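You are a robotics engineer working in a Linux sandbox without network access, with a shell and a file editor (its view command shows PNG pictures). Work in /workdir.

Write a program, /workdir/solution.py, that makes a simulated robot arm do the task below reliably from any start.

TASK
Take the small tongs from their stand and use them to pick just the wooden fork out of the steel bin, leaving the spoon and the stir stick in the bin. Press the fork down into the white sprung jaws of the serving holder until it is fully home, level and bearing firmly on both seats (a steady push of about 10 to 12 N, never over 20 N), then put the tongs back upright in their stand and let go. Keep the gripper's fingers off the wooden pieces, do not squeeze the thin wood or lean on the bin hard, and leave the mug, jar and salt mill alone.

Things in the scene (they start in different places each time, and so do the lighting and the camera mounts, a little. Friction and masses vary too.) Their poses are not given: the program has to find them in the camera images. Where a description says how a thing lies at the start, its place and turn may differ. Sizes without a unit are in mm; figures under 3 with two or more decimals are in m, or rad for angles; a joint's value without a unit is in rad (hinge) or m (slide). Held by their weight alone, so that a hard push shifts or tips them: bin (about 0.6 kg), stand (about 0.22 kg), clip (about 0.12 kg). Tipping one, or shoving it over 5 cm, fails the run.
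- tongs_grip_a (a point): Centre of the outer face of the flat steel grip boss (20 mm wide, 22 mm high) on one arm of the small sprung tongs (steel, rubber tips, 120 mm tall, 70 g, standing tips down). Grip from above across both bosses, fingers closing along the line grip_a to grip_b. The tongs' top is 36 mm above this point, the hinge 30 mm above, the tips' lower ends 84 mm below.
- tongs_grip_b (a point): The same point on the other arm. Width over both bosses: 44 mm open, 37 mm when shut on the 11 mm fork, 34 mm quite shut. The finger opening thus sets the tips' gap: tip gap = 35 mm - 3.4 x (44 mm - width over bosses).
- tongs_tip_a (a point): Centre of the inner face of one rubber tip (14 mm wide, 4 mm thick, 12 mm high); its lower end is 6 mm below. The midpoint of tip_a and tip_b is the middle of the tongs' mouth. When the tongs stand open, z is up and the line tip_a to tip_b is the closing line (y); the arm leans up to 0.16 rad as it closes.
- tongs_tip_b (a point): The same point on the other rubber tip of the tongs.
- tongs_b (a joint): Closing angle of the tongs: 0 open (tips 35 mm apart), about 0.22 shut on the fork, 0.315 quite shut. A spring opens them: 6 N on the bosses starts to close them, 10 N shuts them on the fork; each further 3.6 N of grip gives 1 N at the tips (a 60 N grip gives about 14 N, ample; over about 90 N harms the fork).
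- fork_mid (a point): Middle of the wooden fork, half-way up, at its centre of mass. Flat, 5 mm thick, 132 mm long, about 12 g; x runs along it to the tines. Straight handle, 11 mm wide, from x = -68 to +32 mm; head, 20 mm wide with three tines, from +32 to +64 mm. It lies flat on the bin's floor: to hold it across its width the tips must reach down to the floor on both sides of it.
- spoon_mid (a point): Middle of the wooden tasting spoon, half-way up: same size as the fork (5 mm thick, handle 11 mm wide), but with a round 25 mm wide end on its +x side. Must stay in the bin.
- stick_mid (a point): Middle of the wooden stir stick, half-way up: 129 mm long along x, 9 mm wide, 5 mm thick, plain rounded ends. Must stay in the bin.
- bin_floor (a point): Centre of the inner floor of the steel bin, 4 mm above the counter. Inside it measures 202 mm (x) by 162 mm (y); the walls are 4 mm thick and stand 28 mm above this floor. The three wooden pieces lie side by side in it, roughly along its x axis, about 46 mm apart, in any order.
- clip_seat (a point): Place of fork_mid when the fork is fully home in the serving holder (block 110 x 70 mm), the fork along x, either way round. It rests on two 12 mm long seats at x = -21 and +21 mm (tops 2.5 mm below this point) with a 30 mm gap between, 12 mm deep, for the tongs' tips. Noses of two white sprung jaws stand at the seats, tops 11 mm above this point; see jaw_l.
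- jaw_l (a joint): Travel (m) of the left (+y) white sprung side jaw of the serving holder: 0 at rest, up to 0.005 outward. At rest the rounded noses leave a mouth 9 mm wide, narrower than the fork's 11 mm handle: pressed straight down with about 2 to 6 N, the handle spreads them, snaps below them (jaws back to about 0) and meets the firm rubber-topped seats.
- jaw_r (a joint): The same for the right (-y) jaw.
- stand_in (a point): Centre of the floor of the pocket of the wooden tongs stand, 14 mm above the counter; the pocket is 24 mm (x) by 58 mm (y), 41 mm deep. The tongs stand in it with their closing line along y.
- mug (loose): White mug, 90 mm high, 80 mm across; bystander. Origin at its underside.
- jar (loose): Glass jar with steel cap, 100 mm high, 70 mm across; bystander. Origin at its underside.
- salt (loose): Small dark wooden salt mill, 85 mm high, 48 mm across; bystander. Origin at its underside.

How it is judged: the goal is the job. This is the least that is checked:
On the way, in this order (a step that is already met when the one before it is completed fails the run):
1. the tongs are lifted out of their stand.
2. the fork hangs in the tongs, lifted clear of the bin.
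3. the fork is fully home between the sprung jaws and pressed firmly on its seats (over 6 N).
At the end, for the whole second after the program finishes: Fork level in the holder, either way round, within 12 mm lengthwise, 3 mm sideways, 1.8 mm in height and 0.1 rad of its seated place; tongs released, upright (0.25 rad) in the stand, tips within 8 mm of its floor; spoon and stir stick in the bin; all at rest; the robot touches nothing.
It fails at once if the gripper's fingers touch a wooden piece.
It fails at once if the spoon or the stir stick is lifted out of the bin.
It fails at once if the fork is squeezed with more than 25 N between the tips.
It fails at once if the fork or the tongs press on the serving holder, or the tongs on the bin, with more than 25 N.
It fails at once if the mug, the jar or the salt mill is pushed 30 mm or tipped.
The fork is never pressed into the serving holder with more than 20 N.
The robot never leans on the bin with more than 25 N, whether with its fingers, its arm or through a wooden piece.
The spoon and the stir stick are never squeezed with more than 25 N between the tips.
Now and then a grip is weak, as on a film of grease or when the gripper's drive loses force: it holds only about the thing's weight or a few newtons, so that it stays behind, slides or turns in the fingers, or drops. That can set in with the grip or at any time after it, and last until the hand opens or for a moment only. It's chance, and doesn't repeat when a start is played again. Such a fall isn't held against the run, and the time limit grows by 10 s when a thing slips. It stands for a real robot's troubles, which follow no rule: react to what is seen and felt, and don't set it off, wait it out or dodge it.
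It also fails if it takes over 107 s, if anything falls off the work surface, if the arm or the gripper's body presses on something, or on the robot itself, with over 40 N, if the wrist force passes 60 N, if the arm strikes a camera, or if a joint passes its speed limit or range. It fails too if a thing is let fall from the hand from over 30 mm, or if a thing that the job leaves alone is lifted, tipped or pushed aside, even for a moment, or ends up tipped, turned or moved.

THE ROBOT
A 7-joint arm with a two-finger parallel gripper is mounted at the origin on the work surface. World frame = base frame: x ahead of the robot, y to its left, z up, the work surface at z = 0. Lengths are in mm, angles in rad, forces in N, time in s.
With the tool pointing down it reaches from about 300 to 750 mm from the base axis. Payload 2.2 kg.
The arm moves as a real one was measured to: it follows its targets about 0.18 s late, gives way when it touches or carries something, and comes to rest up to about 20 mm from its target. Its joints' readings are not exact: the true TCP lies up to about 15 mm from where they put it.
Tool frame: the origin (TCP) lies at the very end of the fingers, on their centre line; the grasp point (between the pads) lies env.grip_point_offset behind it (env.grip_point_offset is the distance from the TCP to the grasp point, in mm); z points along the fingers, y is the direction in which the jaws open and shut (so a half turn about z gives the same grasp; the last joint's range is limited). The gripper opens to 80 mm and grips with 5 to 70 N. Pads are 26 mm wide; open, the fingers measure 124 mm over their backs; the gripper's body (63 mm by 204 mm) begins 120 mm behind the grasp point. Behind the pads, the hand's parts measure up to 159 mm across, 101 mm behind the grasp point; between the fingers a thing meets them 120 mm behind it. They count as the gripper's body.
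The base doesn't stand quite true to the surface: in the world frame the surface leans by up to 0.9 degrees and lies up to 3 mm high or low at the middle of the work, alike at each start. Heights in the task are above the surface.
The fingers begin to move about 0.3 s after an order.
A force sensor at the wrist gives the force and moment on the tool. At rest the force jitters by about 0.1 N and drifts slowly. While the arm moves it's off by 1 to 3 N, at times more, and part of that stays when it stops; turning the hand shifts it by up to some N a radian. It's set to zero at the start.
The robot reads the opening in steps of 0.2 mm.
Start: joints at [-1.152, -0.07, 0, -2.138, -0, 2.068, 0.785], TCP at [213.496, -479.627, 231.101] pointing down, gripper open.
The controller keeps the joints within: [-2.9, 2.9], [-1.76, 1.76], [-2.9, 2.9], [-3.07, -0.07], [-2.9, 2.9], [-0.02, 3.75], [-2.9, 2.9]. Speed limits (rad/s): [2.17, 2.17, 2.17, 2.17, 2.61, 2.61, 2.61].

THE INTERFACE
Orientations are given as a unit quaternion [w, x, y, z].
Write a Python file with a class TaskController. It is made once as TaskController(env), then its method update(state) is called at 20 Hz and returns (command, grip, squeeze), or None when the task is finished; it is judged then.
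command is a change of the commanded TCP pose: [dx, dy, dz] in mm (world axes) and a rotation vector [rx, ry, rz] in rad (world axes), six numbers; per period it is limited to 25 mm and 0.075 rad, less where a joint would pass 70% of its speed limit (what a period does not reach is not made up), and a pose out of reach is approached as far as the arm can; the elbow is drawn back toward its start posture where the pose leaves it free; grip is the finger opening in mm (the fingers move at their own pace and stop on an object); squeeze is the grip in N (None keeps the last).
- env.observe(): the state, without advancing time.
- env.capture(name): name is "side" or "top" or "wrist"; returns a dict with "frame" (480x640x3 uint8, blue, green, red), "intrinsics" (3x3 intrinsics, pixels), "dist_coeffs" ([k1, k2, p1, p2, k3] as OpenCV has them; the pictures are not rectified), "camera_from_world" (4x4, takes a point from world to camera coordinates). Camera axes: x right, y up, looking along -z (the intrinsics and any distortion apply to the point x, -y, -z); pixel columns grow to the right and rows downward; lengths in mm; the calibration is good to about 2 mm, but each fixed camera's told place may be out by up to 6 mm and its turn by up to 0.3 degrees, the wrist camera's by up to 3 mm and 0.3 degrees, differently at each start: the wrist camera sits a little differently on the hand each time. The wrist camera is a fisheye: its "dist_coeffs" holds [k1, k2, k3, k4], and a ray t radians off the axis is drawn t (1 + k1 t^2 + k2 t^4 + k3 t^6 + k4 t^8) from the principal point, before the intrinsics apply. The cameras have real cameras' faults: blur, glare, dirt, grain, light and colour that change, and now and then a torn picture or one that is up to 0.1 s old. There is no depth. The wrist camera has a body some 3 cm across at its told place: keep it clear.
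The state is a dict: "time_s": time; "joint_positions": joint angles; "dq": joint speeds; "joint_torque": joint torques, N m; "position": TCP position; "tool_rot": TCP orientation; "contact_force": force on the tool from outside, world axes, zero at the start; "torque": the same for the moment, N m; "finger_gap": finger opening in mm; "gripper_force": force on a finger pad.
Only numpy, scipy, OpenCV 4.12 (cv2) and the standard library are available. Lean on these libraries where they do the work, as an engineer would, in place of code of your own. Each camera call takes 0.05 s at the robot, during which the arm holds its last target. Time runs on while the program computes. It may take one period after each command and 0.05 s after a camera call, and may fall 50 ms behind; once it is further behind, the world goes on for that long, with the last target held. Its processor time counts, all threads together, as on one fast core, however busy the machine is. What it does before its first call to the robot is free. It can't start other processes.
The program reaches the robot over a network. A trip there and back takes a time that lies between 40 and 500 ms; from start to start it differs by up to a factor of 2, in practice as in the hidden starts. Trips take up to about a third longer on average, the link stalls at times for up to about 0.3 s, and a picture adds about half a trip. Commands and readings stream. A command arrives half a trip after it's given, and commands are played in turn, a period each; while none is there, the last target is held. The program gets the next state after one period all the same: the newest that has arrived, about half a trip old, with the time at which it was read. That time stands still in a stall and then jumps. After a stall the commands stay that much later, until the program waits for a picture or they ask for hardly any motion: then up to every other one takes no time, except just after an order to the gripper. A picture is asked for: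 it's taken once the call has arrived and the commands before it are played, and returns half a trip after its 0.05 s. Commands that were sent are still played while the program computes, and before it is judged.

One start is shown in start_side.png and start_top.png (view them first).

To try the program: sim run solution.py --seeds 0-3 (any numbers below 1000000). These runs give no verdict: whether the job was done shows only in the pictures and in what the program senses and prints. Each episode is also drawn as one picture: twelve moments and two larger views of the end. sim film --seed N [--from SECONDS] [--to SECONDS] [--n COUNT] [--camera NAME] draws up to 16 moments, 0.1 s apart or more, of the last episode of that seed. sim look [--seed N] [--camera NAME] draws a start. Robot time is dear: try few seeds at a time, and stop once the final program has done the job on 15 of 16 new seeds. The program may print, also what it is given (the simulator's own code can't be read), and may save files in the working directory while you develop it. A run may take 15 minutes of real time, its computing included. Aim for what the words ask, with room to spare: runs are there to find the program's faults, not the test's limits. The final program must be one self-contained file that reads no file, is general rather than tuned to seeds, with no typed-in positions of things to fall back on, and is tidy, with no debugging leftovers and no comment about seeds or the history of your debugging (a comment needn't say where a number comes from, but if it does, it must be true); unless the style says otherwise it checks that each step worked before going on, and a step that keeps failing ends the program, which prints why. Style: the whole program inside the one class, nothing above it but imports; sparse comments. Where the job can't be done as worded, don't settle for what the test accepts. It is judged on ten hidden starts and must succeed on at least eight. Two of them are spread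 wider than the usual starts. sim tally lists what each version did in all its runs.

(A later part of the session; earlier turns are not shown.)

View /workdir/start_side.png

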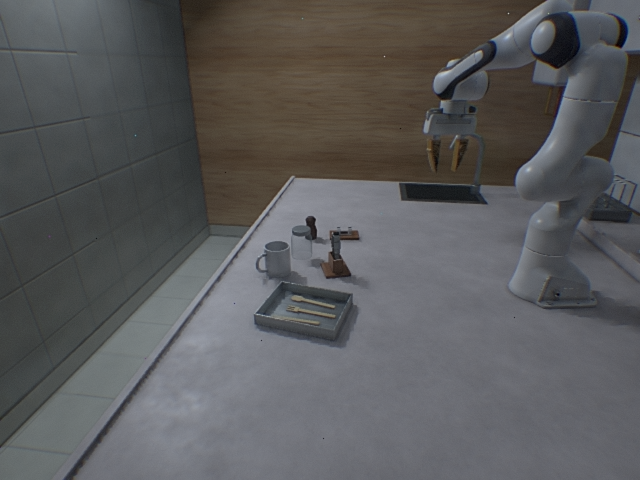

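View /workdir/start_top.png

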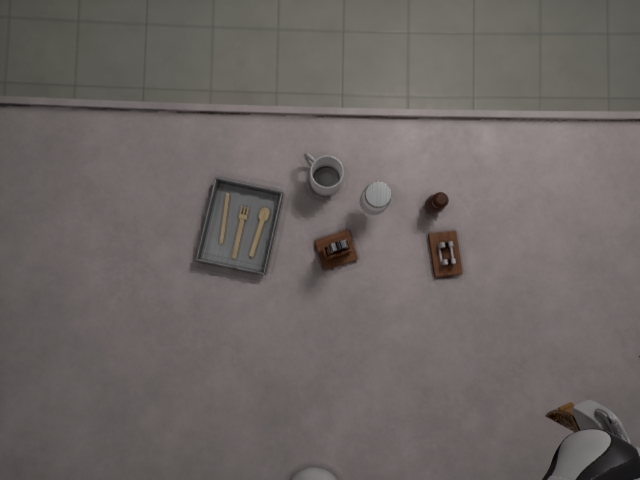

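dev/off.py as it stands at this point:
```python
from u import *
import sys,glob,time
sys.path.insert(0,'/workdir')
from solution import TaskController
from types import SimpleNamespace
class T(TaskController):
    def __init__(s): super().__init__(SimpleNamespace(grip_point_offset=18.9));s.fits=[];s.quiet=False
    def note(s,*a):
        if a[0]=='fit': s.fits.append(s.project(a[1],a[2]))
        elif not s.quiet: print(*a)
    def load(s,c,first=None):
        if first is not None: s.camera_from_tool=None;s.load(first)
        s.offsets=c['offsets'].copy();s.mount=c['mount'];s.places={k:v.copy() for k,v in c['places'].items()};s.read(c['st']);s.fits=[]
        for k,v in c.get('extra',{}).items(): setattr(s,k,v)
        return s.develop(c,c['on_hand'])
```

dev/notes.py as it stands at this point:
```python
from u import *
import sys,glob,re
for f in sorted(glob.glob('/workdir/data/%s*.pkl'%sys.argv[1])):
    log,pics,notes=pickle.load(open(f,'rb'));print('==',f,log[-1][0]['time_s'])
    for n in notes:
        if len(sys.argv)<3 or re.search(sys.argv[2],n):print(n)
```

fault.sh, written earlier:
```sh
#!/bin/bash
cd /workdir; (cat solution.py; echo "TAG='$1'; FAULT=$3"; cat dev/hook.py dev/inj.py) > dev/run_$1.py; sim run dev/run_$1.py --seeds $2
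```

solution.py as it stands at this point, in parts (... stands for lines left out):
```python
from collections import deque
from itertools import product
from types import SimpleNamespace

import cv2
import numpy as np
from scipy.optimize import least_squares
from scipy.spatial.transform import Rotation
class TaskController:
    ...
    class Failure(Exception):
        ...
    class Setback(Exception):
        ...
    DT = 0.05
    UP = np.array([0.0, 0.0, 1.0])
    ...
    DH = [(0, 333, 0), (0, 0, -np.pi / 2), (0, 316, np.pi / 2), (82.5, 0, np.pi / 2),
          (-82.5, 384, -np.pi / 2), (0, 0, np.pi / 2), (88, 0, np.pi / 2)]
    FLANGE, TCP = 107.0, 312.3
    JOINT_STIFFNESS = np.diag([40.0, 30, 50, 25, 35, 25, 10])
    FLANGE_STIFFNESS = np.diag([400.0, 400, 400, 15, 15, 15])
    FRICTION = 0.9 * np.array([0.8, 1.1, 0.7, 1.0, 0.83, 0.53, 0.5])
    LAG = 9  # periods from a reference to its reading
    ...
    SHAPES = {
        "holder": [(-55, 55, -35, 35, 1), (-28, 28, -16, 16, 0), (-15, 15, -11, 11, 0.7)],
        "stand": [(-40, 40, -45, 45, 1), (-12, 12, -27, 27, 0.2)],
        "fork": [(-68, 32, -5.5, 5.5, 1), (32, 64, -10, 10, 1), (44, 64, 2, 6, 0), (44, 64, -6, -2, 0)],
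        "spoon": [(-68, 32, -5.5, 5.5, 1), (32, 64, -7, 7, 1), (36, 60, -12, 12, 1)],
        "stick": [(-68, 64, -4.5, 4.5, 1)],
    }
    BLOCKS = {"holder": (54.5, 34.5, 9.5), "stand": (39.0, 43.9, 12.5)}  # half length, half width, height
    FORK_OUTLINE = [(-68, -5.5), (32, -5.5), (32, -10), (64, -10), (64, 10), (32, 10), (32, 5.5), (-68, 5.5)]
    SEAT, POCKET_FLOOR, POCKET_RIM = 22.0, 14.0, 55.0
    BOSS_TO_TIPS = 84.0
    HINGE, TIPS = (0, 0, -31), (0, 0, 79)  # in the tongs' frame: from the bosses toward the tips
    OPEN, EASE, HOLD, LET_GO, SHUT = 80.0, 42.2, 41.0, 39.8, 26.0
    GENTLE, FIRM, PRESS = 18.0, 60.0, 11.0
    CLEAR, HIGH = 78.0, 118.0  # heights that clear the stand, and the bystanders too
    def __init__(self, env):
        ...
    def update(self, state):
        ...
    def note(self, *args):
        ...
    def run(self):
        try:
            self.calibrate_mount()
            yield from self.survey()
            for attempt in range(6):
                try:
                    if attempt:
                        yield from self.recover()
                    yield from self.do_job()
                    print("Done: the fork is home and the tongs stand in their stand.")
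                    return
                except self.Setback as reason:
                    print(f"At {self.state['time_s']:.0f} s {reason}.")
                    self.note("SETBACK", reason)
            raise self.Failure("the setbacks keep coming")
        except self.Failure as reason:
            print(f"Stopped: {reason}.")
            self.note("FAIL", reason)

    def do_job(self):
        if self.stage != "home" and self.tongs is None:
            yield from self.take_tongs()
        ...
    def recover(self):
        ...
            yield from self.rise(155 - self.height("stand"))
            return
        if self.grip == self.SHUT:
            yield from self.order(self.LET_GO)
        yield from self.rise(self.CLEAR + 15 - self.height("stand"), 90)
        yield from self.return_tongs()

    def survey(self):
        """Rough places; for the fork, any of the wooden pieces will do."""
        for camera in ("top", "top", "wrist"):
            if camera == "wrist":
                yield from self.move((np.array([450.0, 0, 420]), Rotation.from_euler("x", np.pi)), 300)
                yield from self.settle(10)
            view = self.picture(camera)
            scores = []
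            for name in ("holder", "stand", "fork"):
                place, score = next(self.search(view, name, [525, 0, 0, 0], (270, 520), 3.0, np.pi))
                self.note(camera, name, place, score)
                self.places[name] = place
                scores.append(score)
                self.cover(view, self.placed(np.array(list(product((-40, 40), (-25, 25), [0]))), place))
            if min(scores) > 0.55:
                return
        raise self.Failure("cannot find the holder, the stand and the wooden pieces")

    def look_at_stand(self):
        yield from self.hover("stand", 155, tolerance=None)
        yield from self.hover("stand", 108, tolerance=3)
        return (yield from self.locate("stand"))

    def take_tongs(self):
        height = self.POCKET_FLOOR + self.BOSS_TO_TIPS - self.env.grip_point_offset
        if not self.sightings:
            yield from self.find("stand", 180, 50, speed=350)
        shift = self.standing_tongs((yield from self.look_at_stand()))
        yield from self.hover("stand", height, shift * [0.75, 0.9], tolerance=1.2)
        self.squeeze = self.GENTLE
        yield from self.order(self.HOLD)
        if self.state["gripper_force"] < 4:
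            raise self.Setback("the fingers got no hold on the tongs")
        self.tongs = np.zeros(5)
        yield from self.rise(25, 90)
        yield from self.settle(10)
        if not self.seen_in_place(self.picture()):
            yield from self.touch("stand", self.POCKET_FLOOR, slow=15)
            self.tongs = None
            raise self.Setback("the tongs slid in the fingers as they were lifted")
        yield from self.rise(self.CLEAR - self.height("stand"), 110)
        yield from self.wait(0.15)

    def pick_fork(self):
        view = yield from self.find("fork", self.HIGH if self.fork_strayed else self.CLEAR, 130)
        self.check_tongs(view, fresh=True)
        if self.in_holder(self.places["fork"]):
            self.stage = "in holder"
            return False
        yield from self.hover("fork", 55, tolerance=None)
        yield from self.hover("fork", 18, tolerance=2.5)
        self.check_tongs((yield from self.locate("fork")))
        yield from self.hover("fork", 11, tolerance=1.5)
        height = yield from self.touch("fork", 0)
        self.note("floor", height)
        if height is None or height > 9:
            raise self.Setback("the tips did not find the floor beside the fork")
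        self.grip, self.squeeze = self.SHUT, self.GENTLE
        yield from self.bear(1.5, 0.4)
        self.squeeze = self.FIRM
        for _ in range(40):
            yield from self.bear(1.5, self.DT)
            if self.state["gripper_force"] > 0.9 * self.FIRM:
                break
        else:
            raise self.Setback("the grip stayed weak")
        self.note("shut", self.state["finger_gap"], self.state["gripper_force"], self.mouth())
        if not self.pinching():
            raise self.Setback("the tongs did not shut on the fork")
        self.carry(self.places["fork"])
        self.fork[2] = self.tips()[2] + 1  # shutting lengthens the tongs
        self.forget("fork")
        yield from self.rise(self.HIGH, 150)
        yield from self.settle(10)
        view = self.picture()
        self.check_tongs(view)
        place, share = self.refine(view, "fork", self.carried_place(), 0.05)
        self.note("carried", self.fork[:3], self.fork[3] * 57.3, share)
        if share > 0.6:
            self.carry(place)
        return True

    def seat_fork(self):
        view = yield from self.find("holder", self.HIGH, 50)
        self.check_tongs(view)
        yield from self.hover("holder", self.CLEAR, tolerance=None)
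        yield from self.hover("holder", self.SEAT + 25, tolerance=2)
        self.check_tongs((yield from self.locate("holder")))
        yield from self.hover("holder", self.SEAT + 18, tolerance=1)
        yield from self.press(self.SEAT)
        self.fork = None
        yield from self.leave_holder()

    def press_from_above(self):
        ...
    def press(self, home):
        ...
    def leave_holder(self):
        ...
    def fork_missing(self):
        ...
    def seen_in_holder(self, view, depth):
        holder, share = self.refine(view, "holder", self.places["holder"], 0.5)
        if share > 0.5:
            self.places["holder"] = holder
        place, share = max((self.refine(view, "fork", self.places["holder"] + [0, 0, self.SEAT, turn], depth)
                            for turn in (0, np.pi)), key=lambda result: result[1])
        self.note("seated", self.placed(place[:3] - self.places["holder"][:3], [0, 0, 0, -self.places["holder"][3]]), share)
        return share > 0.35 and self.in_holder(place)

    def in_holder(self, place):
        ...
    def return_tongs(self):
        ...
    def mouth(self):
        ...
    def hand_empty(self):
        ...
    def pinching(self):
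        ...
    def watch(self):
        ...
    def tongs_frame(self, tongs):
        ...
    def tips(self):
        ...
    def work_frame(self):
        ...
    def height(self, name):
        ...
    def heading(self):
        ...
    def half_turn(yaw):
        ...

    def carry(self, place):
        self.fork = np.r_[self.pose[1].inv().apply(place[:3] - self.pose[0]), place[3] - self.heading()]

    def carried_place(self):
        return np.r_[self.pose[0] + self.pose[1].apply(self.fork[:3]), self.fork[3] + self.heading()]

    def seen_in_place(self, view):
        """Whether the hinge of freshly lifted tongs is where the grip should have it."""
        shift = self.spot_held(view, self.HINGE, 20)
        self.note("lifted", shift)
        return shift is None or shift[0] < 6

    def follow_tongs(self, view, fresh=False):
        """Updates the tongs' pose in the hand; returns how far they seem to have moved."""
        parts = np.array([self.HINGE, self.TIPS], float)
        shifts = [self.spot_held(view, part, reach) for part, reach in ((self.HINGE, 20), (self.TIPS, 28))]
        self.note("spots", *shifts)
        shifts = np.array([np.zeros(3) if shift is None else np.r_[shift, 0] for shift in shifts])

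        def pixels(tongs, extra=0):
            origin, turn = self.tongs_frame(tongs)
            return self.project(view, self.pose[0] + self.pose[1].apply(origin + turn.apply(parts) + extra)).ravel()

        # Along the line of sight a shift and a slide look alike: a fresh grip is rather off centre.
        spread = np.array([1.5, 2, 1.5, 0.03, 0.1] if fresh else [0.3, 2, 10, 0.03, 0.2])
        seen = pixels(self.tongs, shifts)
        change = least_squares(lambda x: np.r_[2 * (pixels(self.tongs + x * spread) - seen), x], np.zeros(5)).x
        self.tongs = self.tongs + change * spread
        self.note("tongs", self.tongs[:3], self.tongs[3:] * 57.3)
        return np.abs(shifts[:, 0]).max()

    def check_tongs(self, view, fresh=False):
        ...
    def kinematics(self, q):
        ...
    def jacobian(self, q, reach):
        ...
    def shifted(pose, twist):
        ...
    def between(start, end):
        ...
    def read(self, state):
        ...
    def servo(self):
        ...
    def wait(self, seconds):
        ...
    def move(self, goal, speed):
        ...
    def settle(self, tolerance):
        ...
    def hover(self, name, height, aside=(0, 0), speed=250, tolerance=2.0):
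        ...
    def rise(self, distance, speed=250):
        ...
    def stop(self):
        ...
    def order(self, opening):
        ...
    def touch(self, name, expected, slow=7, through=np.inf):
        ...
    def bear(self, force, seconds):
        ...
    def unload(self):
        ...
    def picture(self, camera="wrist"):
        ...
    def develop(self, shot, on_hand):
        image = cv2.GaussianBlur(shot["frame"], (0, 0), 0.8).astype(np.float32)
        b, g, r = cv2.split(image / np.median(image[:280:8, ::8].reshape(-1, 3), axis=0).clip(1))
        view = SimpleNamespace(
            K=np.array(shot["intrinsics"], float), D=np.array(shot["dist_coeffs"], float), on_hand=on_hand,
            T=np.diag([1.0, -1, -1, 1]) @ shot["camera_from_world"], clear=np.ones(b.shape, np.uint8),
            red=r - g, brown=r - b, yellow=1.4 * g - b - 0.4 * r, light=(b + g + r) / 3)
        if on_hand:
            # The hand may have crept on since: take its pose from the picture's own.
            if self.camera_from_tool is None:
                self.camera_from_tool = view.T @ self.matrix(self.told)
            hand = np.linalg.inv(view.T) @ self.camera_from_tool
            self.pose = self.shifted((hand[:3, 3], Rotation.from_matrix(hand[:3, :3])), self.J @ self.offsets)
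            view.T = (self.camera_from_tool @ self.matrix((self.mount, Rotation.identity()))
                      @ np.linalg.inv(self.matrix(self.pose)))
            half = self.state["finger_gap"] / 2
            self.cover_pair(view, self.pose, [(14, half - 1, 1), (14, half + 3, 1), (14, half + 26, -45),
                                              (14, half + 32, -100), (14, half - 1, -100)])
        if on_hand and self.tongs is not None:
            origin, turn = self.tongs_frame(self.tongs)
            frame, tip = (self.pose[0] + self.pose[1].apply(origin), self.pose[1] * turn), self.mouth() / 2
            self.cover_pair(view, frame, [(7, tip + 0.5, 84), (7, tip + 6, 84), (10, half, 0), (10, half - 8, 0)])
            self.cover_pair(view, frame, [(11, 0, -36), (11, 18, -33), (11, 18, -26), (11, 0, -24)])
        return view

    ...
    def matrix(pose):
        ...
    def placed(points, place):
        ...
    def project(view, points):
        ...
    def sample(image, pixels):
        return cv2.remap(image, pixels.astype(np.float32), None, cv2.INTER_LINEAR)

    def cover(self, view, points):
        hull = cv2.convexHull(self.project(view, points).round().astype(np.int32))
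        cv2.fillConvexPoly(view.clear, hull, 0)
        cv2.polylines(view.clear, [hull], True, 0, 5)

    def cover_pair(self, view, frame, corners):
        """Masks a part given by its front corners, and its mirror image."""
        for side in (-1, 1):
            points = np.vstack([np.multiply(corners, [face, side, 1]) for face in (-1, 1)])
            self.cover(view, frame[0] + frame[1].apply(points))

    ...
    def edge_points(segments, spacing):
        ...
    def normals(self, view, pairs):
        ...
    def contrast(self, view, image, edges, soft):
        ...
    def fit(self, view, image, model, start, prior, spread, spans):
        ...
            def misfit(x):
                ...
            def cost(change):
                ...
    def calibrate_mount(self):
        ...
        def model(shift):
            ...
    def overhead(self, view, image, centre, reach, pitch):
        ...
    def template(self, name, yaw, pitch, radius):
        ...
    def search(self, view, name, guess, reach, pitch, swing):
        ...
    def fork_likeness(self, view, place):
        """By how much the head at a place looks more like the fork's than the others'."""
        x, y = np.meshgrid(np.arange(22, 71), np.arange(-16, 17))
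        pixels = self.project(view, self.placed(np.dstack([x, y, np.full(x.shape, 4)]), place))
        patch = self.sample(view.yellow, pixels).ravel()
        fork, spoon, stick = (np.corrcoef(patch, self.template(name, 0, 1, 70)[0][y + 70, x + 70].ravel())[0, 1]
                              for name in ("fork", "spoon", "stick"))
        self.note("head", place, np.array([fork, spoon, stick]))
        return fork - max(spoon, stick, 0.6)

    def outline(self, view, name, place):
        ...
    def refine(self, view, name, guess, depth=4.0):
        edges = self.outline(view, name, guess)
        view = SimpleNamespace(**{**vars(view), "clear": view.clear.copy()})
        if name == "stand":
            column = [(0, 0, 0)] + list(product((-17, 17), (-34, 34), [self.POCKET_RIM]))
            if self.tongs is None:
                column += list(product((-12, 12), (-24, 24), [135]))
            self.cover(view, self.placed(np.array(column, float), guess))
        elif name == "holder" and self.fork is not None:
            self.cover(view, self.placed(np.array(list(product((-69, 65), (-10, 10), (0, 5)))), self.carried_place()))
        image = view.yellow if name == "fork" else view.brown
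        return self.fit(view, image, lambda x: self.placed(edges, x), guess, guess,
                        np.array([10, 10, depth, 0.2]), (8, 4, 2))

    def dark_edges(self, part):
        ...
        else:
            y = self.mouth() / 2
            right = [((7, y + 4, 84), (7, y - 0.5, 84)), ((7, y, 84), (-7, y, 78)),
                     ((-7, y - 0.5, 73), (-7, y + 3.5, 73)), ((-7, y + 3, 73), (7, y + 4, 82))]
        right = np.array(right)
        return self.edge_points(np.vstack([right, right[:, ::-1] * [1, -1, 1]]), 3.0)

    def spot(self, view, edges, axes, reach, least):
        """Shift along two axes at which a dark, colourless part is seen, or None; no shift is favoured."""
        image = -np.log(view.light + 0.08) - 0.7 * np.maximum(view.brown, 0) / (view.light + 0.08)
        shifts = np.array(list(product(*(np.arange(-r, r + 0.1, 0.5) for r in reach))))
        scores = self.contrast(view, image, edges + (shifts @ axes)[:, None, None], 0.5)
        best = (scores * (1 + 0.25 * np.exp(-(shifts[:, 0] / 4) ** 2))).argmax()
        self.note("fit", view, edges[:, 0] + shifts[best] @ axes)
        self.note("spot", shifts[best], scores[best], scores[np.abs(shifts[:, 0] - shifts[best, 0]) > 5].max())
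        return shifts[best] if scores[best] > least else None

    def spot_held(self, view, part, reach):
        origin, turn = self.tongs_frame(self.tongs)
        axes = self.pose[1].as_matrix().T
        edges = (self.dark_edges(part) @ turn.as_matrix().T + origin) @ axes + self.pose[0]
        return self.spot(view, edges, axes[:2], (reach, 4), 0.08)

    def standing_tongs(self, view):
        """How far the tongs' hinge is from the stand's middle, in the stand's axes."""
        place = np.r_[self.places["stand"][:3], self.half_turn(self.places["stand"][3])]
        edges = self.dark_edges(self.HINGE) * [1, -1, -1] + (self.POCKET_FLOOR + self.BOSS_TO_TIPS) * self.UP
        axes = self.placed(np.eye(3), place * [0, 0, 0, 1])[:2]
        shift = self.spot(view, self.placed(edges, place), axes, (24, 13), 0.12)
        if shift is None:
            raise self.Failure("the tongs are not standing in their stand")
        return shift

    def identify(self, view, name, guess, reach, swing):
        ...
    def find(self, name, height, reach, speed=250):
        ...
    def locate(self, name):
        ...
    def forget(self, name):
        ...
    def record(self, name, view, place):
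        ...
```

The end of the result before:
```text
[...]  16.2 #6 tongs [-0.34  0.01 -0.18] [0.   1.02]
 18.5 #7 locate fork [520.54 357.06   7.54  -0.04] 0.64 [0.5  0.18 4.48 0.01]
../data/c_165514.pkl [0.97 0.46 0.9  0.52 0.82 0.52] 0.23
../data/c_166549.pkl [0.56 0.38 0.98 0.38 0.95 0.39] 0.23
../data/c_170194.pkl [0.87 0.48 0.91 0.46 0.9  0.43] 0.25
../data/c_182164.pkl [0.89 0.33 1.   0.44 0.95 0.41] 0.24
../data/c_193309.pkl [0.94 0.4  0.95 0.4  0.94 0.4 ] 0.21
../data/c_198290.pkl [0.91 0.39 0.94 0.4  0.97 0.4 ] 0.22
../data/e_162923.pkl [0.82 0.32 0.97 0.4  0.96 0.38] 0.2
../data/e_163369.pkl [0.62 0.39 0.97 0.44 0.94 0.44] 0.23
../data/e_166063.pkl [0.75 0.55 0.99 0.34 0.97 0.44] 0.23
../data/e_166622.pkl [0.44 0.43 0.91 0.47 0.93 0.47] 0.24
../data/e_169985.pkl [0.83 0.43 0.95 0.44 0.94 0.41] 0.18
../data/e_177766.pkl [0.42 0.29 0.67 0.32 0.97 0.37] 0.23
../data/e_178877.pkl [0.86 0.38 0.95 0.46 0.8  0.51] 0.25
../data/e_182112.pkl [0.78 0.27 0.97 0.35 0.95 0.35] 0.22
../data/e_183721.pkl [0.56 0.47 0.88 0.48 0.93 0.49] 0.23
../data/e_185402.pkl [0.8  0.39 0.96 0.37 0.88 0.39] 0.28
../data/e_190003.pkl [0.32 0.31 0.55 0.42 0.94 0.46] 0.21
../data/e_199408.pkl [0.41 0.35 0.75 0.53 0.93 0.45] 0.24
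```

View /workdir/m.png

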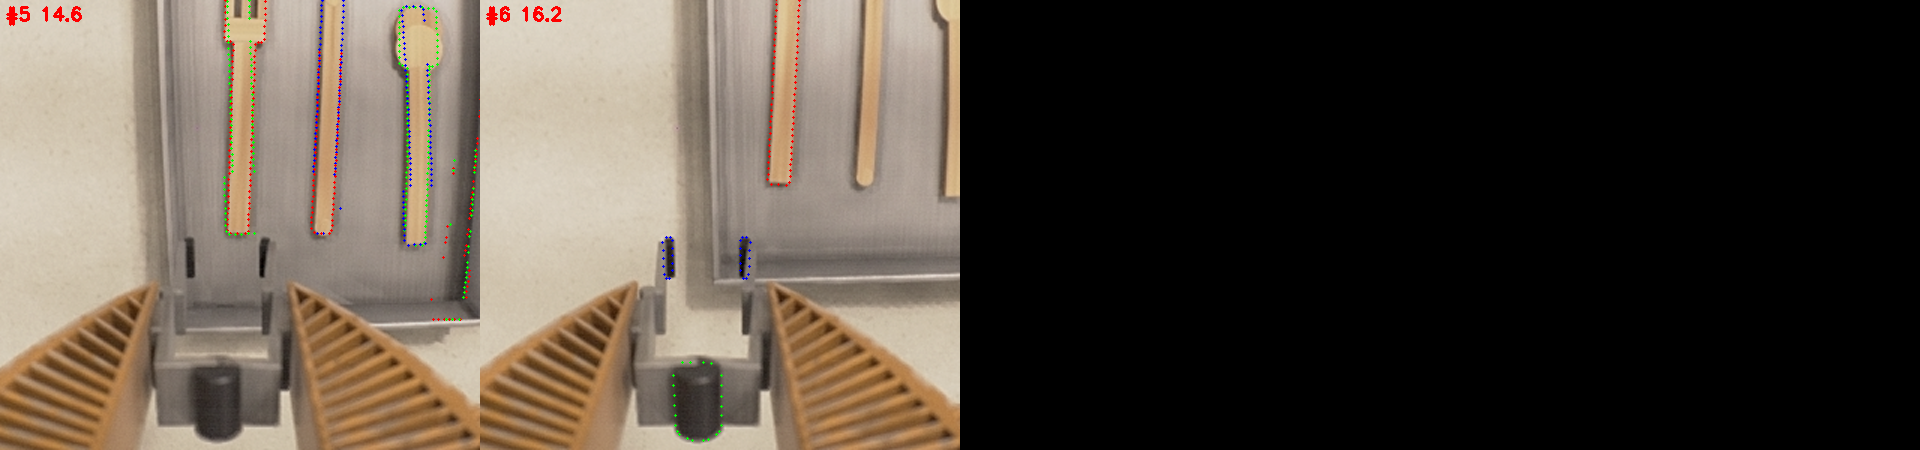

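```bash
cd /workdir/dev; cat > t4.py <<'E'
from off import *
s=T();s.quiet=True;R=[]
for f in sorted(glob.glob('../data/[becf]*_*')):
    log,pics,notes=pickle.load(open(f,'rb'));o=[]
    for i in (5,6):
        v=s.load(pics[i],pics[0]);g=pics[7]['places']['fork'] if i==5 else s.places['fork'];y=v.yellow.copy();z=[]
        for k in (0,.04,.08,.13):
            v.yellow=y+k*v.light;p,sh=s.refine(v,'fork',np.r_[g[:2],g[2],g[3]]);o.append(sh);z.append(p[2]-s.places['stand'][2])
        o+=[s.fork_likeness(v,p)] if i==5 else z
    R.append(o);print(f[8:],np.array(o))
print(np.min(R,0),np.mean(R,0),np.std(R,0),sep='\n')
E
python3 t4.py
```

```text
b_147056.pkl [0.98 0.99 0.98 0.98 0.29 0.98 0.99 0.99 0.99 5.18 5.02 4.99 4.81]
b_158166.pkl [0.92 1.   0.98 0.97 0.24 0.89 0.98 0.98 0.98 7.3  7.82 7.98 8.27]
b_176175.pkl [0.93 0.96 0.97 0.98 0.24 0.93 0.94 0.95 0.94 5.73 3.92 3.1  2.69]
b_188313.pkl [1.   1.   0.98 0.97 0.2  1.   1.   1.   1.   1.04 1.16 1.01 0.8 ]
b_196363.pkl [0.99 1.   1.   1.   0.21 0.96 1.   1.   1.   6.79 5.08 4.58 4.19]
b_214266.pkl [0.99 0.99 0.99 0.99 0.22 1.   0.99 0.99 0.97 6.36 6.21 6.15 6.19]
c_165038.pkl [0.99 0.95 0.96 0.95 0.24 0.98 0.98 0.95 0.92 2.77 2.49 2.05 1.65]
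c_165514.pkl [0.99 0.99 0.97 0.97 0.26 1.   1.   1.   0.99 2.65 1.65 1.1  0.35]
c_166549.pkl [0.99 0.99 0.97 0.95 0.22 1.   1.   0.99 0.98 3.52 2.56 2.   1.25]
c_170194.pkl [ 0.94  0.95  0.94  0.94  0.21  0.99  1.    0.98  0.96  0.74  0.21  0.03 -0.1 ]
c_181534.pkl [ 0.83  0.72  0.97  1.    0.23  0.81  0.71  0.92  0.99 11.    6.61  2.97  2.7 ]
c_182164.pkl [1.   1.   1.   1.   0.25 0.99 0.99 0.96 0.98 1.22 1.96 2.56 2.77]
c_193309.pkl [1.   0.99 0.99 0.98 0.22 0.98 0.98 0.98 0.98 5.46 4.57 4.19 4.18]
c_198290.pkl [1.   1.   0.98 0.97 0.2  0.93 0.83 0.77 0.76 4.56 3.17 2.15 1.35]
e_162923.pkl [0.96 1.   1.   0.99 0.22 0.81 0.95 0.95 0.94 4.53 1.83 1.79 2.12]
e_163369.pkl [ 0.85  0.94  0.95  0.95  0.27  0.8   0.9   0.95  0.96  6.36  1.12 -0.68 -1.02]
e_166063.pkl [0.93 0.95 0.95 0.95 0.21 0.98 0.99 0.98 0.98 3.33 3.16 2.47 2.08]
e_166622.pkl [ 0.61  0.9   0.98  0.98  0.22  0.48  0.62  0.7   0.7   4.31 -3.39 -3.25 -3.26]
e_169985.pkl [0.98 1.   1.   0.99 0.19 0.98 1.   1.   0.99 6.21 5.63 5.75 5.28]
e_177766.pkl [0.83 1.   1.   1.   0.19 0.74 0.99 1.   0.99 6.46 3.68 2.43 1.97]
e_178877.pkl [1.   1.   1.   1.   0.23 0.98 0.99 0.99 1.   4.75 3.92 3.26 2.78]
e_182112.pkl [ 0.93  1.    0.99  0.99  0.21  0.89  0.98  0.99  0.99  5.78  3.32  0.72 -0.15]
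e_183721.pkl [0.96 1.   1.   1.   0.18 0.95 0.99 0.99 1.   3.47 3.27 2.87 2.2 ]
e_185402.pkl [1.   0.99 0.98 0.98 0.2  1.   1.   0.99 0.98 4.54 3.29 2.31 1.74]
e_190003.pkl [0.84 0.93 0.98 0.92 0.16 0.86 0.93 0.96 0.98 5.89 3.54 2.52 0.96]
e_199408.pkl [ 0.8   0.94  0.99  0.99  0.2   0.85  0.93  0.99  0.97 -2.9  -0.75  0.22  0.13]
f1_165038.pkl [0.98 0.95 0.95 0.94 0.23 0.95 0.96 0.93 0.86 1.91 2.29 1.89 1.91]
f2_193309.pkl [0.99 0.99 0.99 0.98 0.22 0.99 0.98 0.98 0.98 4.89 3.66 3.4  3.23]
f3_165514.pkl [0.99 0.99 0.98 0.98 0.26 0.99 0.99 0.99 0.98 1.41 0.75 0.46 0.18]
[ 0.61  0.72  0.94  0.92  0.16  0.48  0.62  0.7   0.7  -2.9  -3.39 -3.25 -3.26]
[0.94 0.97 0.98 0.97 0.22 0.92 0.95 0.96 0.95 4.32 3.03 2.45 2.11]
[0.09 0.05 0.02 0.02 0.03 0.11 0.09 0.07 0.07 2.58 2.25 2.17 2.25]
```

```bash
cd /workdir; python3 - <<'E'
exec(open('dev/ed.py').read())
sub('''        if on_hand:
            # The hand may''','''        view.wood = view.yellow + 0.08 * view.light  # keeps shadows from passing for edges
        if on_hand:
            # The hand may''')
sub("patch = self.sample(view.yellow, pixels)","patch = self.sample(view.wood, pixels)")
sub('image = view.yellow if name == "fork" else view.brown','image = view.wood if name == "fork" else view.brown')
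sub('''        shifts = [self.spot_held(view, part, reach) for part, reach in ((self.HINGE, 20), (self.TIPS, 28))]
        self.note("spots", *shifts)
        shifts = np.array([np.zeros(3) if shift is None else np.r_[shift, 0] for shift in shifts])
''','''        hinge = self.spot_held(view, self.HINGE, 20)
        tips = self.spot_held(view, self.TIPS, 3.5 if abs(hinge[0]) < 1.5 else 28)  # they cannot go far alone
        self.note("spots", hinge, tips)
        shifts = np.c_[[hinge, tips], [0, 0]]
''')
sub('''        return self.spot(view, edges, axes[:2], (reach, 4), 0.08)
''','''        shift = self.spot(view, edges, axes[:2], (reach, 4))
        return np.zeros(2) if shift is None else shift
''')
sub("(24, 13), 0.12)","(24, 13))")
sub("reach, least):","reach):")
sub("> least else","> 0.12 else")
rep('    def seen_in_place','    def follow_tongs','')
sub("if not self.seen_in_place(self.picture()):","if self.spot_held(self.picture(), self.HINGE, 20)[0] > 6:")
sub("height > 9:","height > 12:")
sub('"fork", 18, tol','"fork", 20, tol');sub('"fork", 11, tol','"fork", 13, tol')
sub('''        height = yield from self.touch("fork", 0)
''','''        height = yield from self.touch("fork", 1, slow=9)
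''')
sub('''        place, share = max((self.refine(view, "fork", self.places["holder"] + [0, 0, self.SEAT, turn], depth)
                            for turn in (0, np.pi)), key=lambda result: result[1])
''','''        for seat in (-21, 21):
            self.cover_box(view, self.places["holder"], (seat - 6, seat + 6), (-10, 10), (24, 34))
        place, share = max((self.refine(view, "fork", self.places["holder"] + [0, 0, self.SEAT, turn], depth)
                            for turn in (0, np.pi)), key=lambda result: result[1])
''')
sub("return share > 0.35 and self.in_holder(place)","return (share > 0.55 or self.fork_likeness(view, place) > 0.05) and self.in_holder(place)")
sub('''    def cover_pair(''','''    def cover_box(self, view, place, *ranges):
        self.cover(view, self.placed(np.array(list(product(*ranges)), float), place))

    def cover_pair(''')
sub('''self.cover(view, self.placed(np.array(list(product((-69, 65), (-10, 10), (0, 5)))), self.carried_place()))''','''self.cover_box(view, self.carried_place(), (-69, 65), (-10, 10), (0, 5))''')
rep('    def survey','    def look_at_stand','''    def survey(self):
        """Rough places; for the fork, any of the wooden pieces will do."""
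        scores = dict.fromkeys(("holder", "stand", "fork"), 0.0)
        for camera in ("top", "top", "wrist"):
            if camera == "wrist":
                yield from self.move((np.array([450.0, 0, 420]), Rotation.from_euler("x", np.pi)), 300)
                yield from self.settle(10)
            view = self.picture(camera)
            for name in scores:
                place, score = next(self.search(view, name, *self.WORKSPACE, 3.0, np.pi))
                self.note(camera, name, place, score)
                if score > scores[name]:
                    self.places[name], scores[name] = place, score
                self.cover_box(view, self.places[name], (-40, 40), (-25, 25), [0])
            if min(scores.values()) > 0.62:
                return
        if min(scores.values()) < 0.4:
            raise self.Failure(f"cannot find the {min(scores, key=scores.get)}")

''')
sub('''    LAG = 9 ''','''    WORKSPACE = (525, 0, 0, 0), (270, 520)  # middle and half size of what the arm can reach
    LAG = 9 ''')
sub('"stand", 180, 50','"stand", 180, 70');sub('self.HIGH, 50)','self.HIGH, 70)')
sub('''            self.note("FAIL", reason)
''','''            self.note("FAIL", reason)
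            if self.tongs is not None:
                with suppress(self.Setback, self.Failure):
                    yield from self.recover()
''')
sub("from itertools","from contextlib import suppress\nfrom itertools")
sub("Failure(\"the setbacks keep coming\")","Failure(\"too many setbacks\")")
save()
E
sed "s/> 0.62:/> 0.99:/; s/if score > scores\[name\]/if camera == 'wrist'/; s/self.cover_box(view, self.places\[name\], (-40/self.cover_box(view, place, (-40/" solution.py > dev/tmp.py; (cat dev/tmp.py; echo "TAG='g0'"; cat dev/hook.py) > dev/run_g0.py
sim run dev/run_g0.py --seeds 24 & dev/fault.sh g1 9 "('seat_fork',2.0,None,('sq',5))" & dev/fault.sh g2 37 "('pick_fork',0.3,0.2,('gap',45.5))" & dev/fault.sh g3 11 "('take_tongs/rise',0.0,None,('gap',46))" & wait; cd dev; for t in g0 g1 g2 g3; do python3 notes.py ${t}_ 'INJ|wrist|head|tongs|floor|carried|seat|pocket|SETB|FAIL|Trace';done
```

```text
seed 37: ran (16.03 s, 0.55 s of it while the program computed)
  peaks (forces smoothed over 0.04 s; joint_speed as a share of its limit): {'wrist_N': 1.4, 'joint_speed': 0.26}
  printed:
    Traceback (most recent call last):
      File "/workdir/dev/run_g2.py", line 916, in update
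        try: r=super().update(st)
               ~~~~~~~~~~~~~~^^^^
      File "/workdir/dev/run_g2.py", line 87, in update
        next(self.plan)
        ~~~~^^^^^^^^^^^
      File "/workdir/dev/run_g2.py", line 105, in run
        yield from self.do_job()
      File "/workdir/dev/run_g2.py", line 125, in do_job
        elif (yield from self.pick_fork()):
              ^^^^^^^^^^^^^^^^^^^^^^^^^^^
      File "/workdir/dev/run_g2.py", line 204, in pick_fork
        self.check_tongs(view, fresh=True)
        ~~~~~~~~~~~~~~~~^^^^^^^^^^^^^^^^^^
      File "/workdir/dev/run_g2.py", line 416, in check_tongs
        moved = self.follow_tongs(view, fresh)
      File "/workdir/dev/run_g2.py", line 399, in follow_tongs
        tips = self.spot_held(view, self.TIPS, 3.5 if abs(hinge[0]) < 1.5 else 28)  # they cannot go far alone
      File "/workdir/dev/run_g2.py", line 809, in spot_held
        shift = self.spot(view, edges, axes[:2], (reach, 4))
      File "/workdir/dev/run_g2.py", line 802, in spot
        self.note("spot", shifts[best], scores[best], scores[np.abs(shifts[:, 0] - shifts[best, 0]) > 5].max())
                                                      ~~~~~~~~~~~~~~~~~~~~~~~~~~~~~~~~~~~~~~~~~~~~~~~~~~~~~~^^
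    ValueError: zero-size array to reduction operation maximum which has no identity
    
    data/g2_175876.pkl
seed 9: ran (16.15 s, 0.46 s of it while the program computed)
  peaks (forces smoothed over 0.04 s; joint_speed as a share of its limit): {'wrist_N': 1.92, 'joint_speed': 0.29}
  printed:
    Traceback (most recent call last):
      File "/workdir/dev/run_g1.py", line 916, in update
        try: r=super().update(st)
               ~~~~~~~~~~~~~~^^^^
      File "/workdir/dev/run_g1.py", line 87, in update
        next(self.plan)
        ~~~~^^^^^^^^^^^
      File "/workdir/dev/run_g1.py", line 105, in run
        yield from self.do_job()
      File "/workdir/dev/run_g1.py", line 125, in do_job
        elif (yield from self.pick_fork()):
              ^^^^^^^^^^^^^^^^^^^^^^^^^^^
      File "/workdir/dev/run_g1.py", line 210, in pick_fork
        self.check_tongs((yield from self.locate("fork")))
        ~~~~~~~~~~~~~~~~^^^^^^^^^^^^^^^^^^^^^^^^^^^^^^^^^^
      File "/workdir/dev/run_g1.py", line 416, in check_tongs
        moved = self.follow_tongs(view, fresh)
      File "/workdir/dev/run_g1.py", line 399, in follow_tongs
        tips = self.spot_held(view, self.TIPS, 3.5 if abs(hinge[0]) < 1.5 else 28)  # they cannot go far alone
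      File "/workdir/dev/run_g1.py", line 809, in spot_held
        shift = self.spot(view, edges, axes[:2], (reach, 4))
      File "/workdir/dev/run_g1.py", line 802, in spot
        self.note("spot", shifts[best], scores[best], scores[np.abs(shifts[:, 0] - shifts[best, 0]) > 5].max())
                                                      ~~~~~~~~~~~~~~~~~~~~~~~~~~~~~~~~~~~~~~~~~~~~~~~~~~~~~~^^
    ValueError: zero-size array to reduction operation maximum which has no identity
    
    data/g1_172019.pkl
seed 24: ran (17.62 s, 1.24 s of it while the program computed)
  peaks (forces smoothed over 0.04 s; joint_speed as a share of its limit): {'wrist_N': 1.65, 'joint_speed': 0.45}
  printed:
    Traceback (most recent call last):
      File "/workdir/dev/run_g0.py", line 916, in update
        try: r=super().update(st)
               ~~~~~~~~~~~~~~^^^^
      File "/workdir/dev/run_g0.py", line 87, in update
        next(self.plan)
        ~~~~^^^^^^^^^^^
      File "/workdir/dev/run_g0.py", line 105, in run
        yield from self.do_job()
      File "/workdir/dev/run_g0.py", line 125, in do_job
        elif (yield from self.pick_fork()):
              ^^^^^^^^^^^^^^^^^^^^^^^^^^^
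      File "/workdir/dev/run_g0.py", line 204, in pick_fork
        self.check_tongs(view, fresh=True)
        ~~~~~~~~~~~~~~~~^^^^^^^^^^^^^^^^^^
      File "/workdir/dev/run_g0.py", line 416, in check_tongs
        moved = self.follow_tongs(view, fresh)
      File "/workdir/dev/run_g0.py", line 399, in follow_tongs
        tips = self.spot_held(view, self.TIPS, 3.5 if abs(hinge[0]) < 1.5 else 28)  # they cannot go far alone
      File "/workdir/dev/run_g0.py", line 809, in spot_held
        shift = self.spot(view, edges, axes[:2], (reach, 4))
      File "/workdir/dev/run_g0.py", line 802, in spot
        self.note("spot", shifts[best], scores[best], scores[np.abs(shifts[:, 0] - shifts[best, 0]) > 5].max())
                                                      ~~~~~~~~~~~~~~~~~~~~~~~~~~~~~~~~~~~~~~~~~~~~~~~~~~~~~~^^
    ValueError: zero-size array to reduction operation maximum which has no identity
    
    data/g0_184797.pkl
seed 37 drawn, picture: /workdir/pics/film_38_37.png
1 run
seed 9 drawn, picture: /workdir/pics/film_37_9.png
1 run
seed 24 drawn, picture: /workdir/pics/film_36_24.png
1 run
seed 11: ran (29.97 s, 1.24 s of it while the program computed)
  peaks (forces smoothed over 0.04 s; joint_speed as a share of its limit): {'wrist_N': 1.65, 'joint_speed': 0.29}
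  printed:
    At 19 s the tongs slid in the fingers as they were lifted.
    Traceback (most recent call last):
      File "/workdir/dev/run_g3.py", line 916, in update
        try: r=super().update(st)
               ~~~~~~~~~~~~~~^^^^
      File "/workdir/dev/run_g3.py", line 87, in update
        next(self.plan)
        ~~~~^^^^^^^^^^^
      File "/workdir/dev/run_g3.py", line 105, in run
        yield from self.do_job()
      File "/workdir/dev/run_g3.py", line 125, in do_job
        elif (yield from self.pick_fork()):
              ^^^^^^^^^^^^^^^^^^^^^^^^^^^
      File "/workdir/dev/run_g3.py", line 204, in pick_fork
        self.check_tongs(view, fresh=True)
        ~~~~~~~~~~~~~~~~^^^^^^^^^^^^^^^^^^
      File "/workdir/dev/run_g3.py", line 416, in check_tongs
        moved = self.follow_tongs(view, fresh)
      File "/workdir/dev/run_g3.py", line 399, in follow_tongs
        tips = self.spot_held(view, self.TIPS, 3.5 if abs(hinge[0]) < 1.5 else 28)  # they cannot go far alone
      File "/workdir/dev/run_g3.py", line 809, in spot_held
        shift = self.spot(view, edges, axes[:2], (reach, 4))
      File "/workdir/dev/run_g3.py", line 802, in spot
        self.note("spot", shifts[best], scores[best], scores[np.abs(shifts[:, 0] - shifts[best, 0]) > 5].max())
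                                                      ~~~~~~~~~~~~~~~~~~~~~~~~~~~~~~~~~~~~~~~~~~~~~~~~~~~~~~^^
    ValueError: zero-size array to reduction operation maximum which has no identity
    
    data/g3_209923.pkl
seed 11 drawn, picture: /workdir/pics/film_35_11.png
1 run
== /workdir/data/g0_184797.pkl 15.8917
  5.4 #3 wrist holder [ 465.   -139.      0.     -0.09] 0.87
  5.4 #3 wrist stand [432.    38.     0.     0.09] 0.63
  5.4 #3 wrist fork [510. 227.   0.   0.] 0.62
 16.2 #7 head [492.93 291.4   -4.26  -0.04] [0.65 0.82 0.5 ]
 16.2 #7 head [482.84 339.   -11.08   3.18] [0.93 0.74 0.51]
Traceback (most recent call last):
  File "/workdir/dev/run_g0.py", line 916, in update
    try: r=super().update(st)
           ~~~~~~~~~~~~~~^^^^
  File "/workdir/dev/run_g0.py", line 87, in update
    next(self.plan)
    ~~~~^^^^^^^^^^^
  File "/workdir/dev/run_g0.py", line 105, in run
    yield from self.do_job()
  File "/workdir/dev/run_g0.py", line 125, in do_job
    elif (yield from self.pick_fork()):
          ^^^^^^^^^^^^^^^^^^^^^^^^^^^
  File "/workdir/dev/run_g0.py", line 204, in pick_fork
    self.check_tongs(view, fresh=True)
    ~~~~~~~~~~~~~~~~^^^^^^^^^^^^^^^^^^
  File "/workdir/dev/run_g0.py", line 416, in check_tongs
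    moved = self.follow_tongs(view, fresh)
  File "/workdir/dev/run_g0.py", line 399, in follow_tongs
    tips = self.spot_held(view, self.TIPS, 3.5 if abs(hinge[0]) < 1.5 else 28)  # they cannot go far alone
  File "/workdir/dev/run_g0.py", line 809, in spot_held
    shift = self.spot(view, edges, axes[:2], (reach, 4))
  File "/workdir/dev/run_g0.py", line 802, in spot
    self.note("spot", shifts[best], scores[best], scores[np.abs(shifts[:, 0] - shifts[best, 0]) > 5].max())
                                                  ~~~~~~~~~~~~~~~~~~~~~~~~~~~~~~~~~~~~~~~~~~~~~~~~~~~~~~^^
ValueError: zero-size array to reduction operation maximum which has no identity

== /workdir/data/g1_172019.pkl 14.5083
 12.4 #5 head [650.96 187.74  -6.17   6.53] [0.94 0.78 0.5 ]
 12.4 #5 tongs [-0.94 -0.07 -0.51] [-0.77  0.45]
Traceback (most recent call last):
  File "/workdir/dev/run_g1.py", line 916, in update
    try: r=super().update(st)
           ~~~~~~~~~~~~~~^^^^
  File "/workdir/dev/run_g1.py", line 87, in update
    next(self.plan)
    ~~~~^^^^^^^^^^^
  File "/workdir/dev/run_g1.py", line 105, in run
    yield from self.do_job()
  File "/workdir/dev/run_g1.py", line 125, in do_job
    elif (yield from self.pick_fork()):
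          ^^^^^^^^^^^^^^^^^^^^^^^^^^^
  File "/workdir/dev/run_g1.py", line 210, in pick_fork
    self.check_tongs((yield from self.locate("fork")))
    ~~~~~~~~~~~~~~~~^^^^^^^^^^^^^^^^^^^^^^^^^^^^^^^^^^
  File "/workdir/dev/run_g1.py", line 416, in check_tongs
    moved = self.follow_tongs(view, fresh)
  File "/workdir/dev/run_g1.py", line 399, in follow_tongs
    tips = self.spot_held(view, self.TIPS, 3.5 if abs(hinge[0]) < 1.5 else 28)  # they cannot go far alone
  File "/workdir/dev/run_g1.py", line 809, in spot_held
    shift = self.spot(view, edges, axes[:2], (reach, 4))
  File "/workdir/dev/run_g1.py", line 802, in spot
    self.note("spot", shifts[best], scores[best], scores[np.abs(shifts[:, 0] - shifts[best, 0]) > 5].max())
                                                  ~~~~~~~~~~~~~~~~~~~~~~~~~~~~~~~~~~~~~~~~~~~~~~~~~~~~~~^^
ValueError: zero-size array to reduction operation maximum which has no identity

== /workdir/data/g2_175876.pkl 14.3417
 11.8 #4 INJECT ('gap', 45.5)
 14.6 #5 head [538.19 283.03   2.04  -0.01] [0.96 0.77 0.5 ]
Traceback (most recent call last):
  File "/workdir/dev/run_g2.py", line 916, in update
    try: r=super().update(st)
           ~~~~~~~~~~~~~~^^^^
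  File "/workdir/dev/run_g2.py", line 87, in update
    next(self.plan)
    ~~~~^^^^^^^^^^^
  File "/workdir/dev/run_g2.py", line 105, in run
    yield from self.do_job()
  File "/workdir/dev/run_g2.py", line 125, in do_job
    elif (yield from self.pick_fork()):
          ^^^^^^^^^^^^^^^^^^^^^^^^^^^
  File "/workdir/dev/run_g2.py", line 204, in pick_fork
    self.check_tongs(view, fresh=True)
    ~~~~~~~~~~~~~~~~^^^^^^^^^^^^^^^^^^
  File "/workdir/dev/run_g2.py", line 416, in check_tongs
    moved = self.follow_tongs(view, fresh)
  File "/workdir/dev/run_g2.py", line 399, in follow_tongs
    tips = self.spot_held(view, self.TIPS, 3.5 if abs(hinge[0]) < 1.5 else 28)  # they cannot go far alone
  File "/workdir/dev/run_g2.py", line 809, in spot_held
    shift = self.spot(view, edges, axes[:2], (reach, 4))
  File "/workdir/dev/run_g2.py", line 802, in spot
    self.note("spot", shifts[best], scores[best], scores[np.abs(shifts[:, 0] - shifts[best, 0]) > 5].max())
                                                  ~~~~~~~~~~~~~~~~~~~~~~~~~~~~~~~~~~~~~~~~~~~~~~~~~~~~~~^^
ValueError: zero-size array to reduction operation maximum which has no identity

== /workdir/data/g3_209923.pkl 28.1583
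  5.7 #3 wrist holder [ 540.   -277.      0.     -0.36] 0.83
  5.7 #3 wrist stand [585.   -97.     0.    -0.27] 0.73
  5.7 #3 wrist fork [585.    95.     0.    -0.36] 0.88
 13.1 #5 INJECT ('gap', 46)
 18.7 #6 SETBACK the tongs slid in the fingers as they were lifted
 28.5 #9 head [586.09 213.49  -9.36  -0.3 ] [0.73 0.92 0.55]
 28.5 #9 head [578.68 113.16  -0.71  -0.4 ] [0.95 0.81 0.53]
Traceback (most recent call last):
  File "/workdir/dev/run_g3.py", line 916, in update
    try: r=super().update(st)
           ~~~~~~~~~~~~~~^^^^
  File "/workdir/dev/run_g3.py", line 87, in update
    next(self.plan)
    ~~~~^^^^^^^^^^^
  File "/workdir/dev/run_g3.py", line 105, in run
    yield from self.do_job()
  File "/workdir/dev/run_g3.py", line 125, in do_job
    elif (yield from self.pick_fork()):
          ^^^^^^^^^^^^^^^^^^^^^^^^^^^
  File "/workdir/dev/run_g3.py", line 204, in pick_fork
    self.check_tongs(view, fresh=True)
    ~~~~~~~~~~~~~~~~^^^^^^^^^^^^^^^^^^
  File "/workdir/dev/run_g3.py", line 416, in check_tongs
    moved = self.follow_tongs(view, fresh)
  File "/workdir/dev/run_g3.py", line 399, in follow_tongs
    tips = self.spot_held(view, self.TIPS, 3.5 if abs(hinge[0]) < 1.5 else 28)  # they cannot go far alone
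  File "/workdir/dev/run_g3.py", line 809, in spot_held
    shift = self.spot(view, edges, axes[:2], (reach, 4))
  File "/workdir/dev/run_g3.py", line 802, in spot
    self.note("spot", shifts[best], scores[best], scores[np.abs(shifts[:, 0] - shifts[best, 0]) > 5].max())
                                                  ~~~~~~~~~~~~~~~~~~~~~~~~~~~~~~~~~~~~~~~~~~~~~~~~~~~~~~^^
ValueError: zero-size array to reduction operation maximum which has no identity
```

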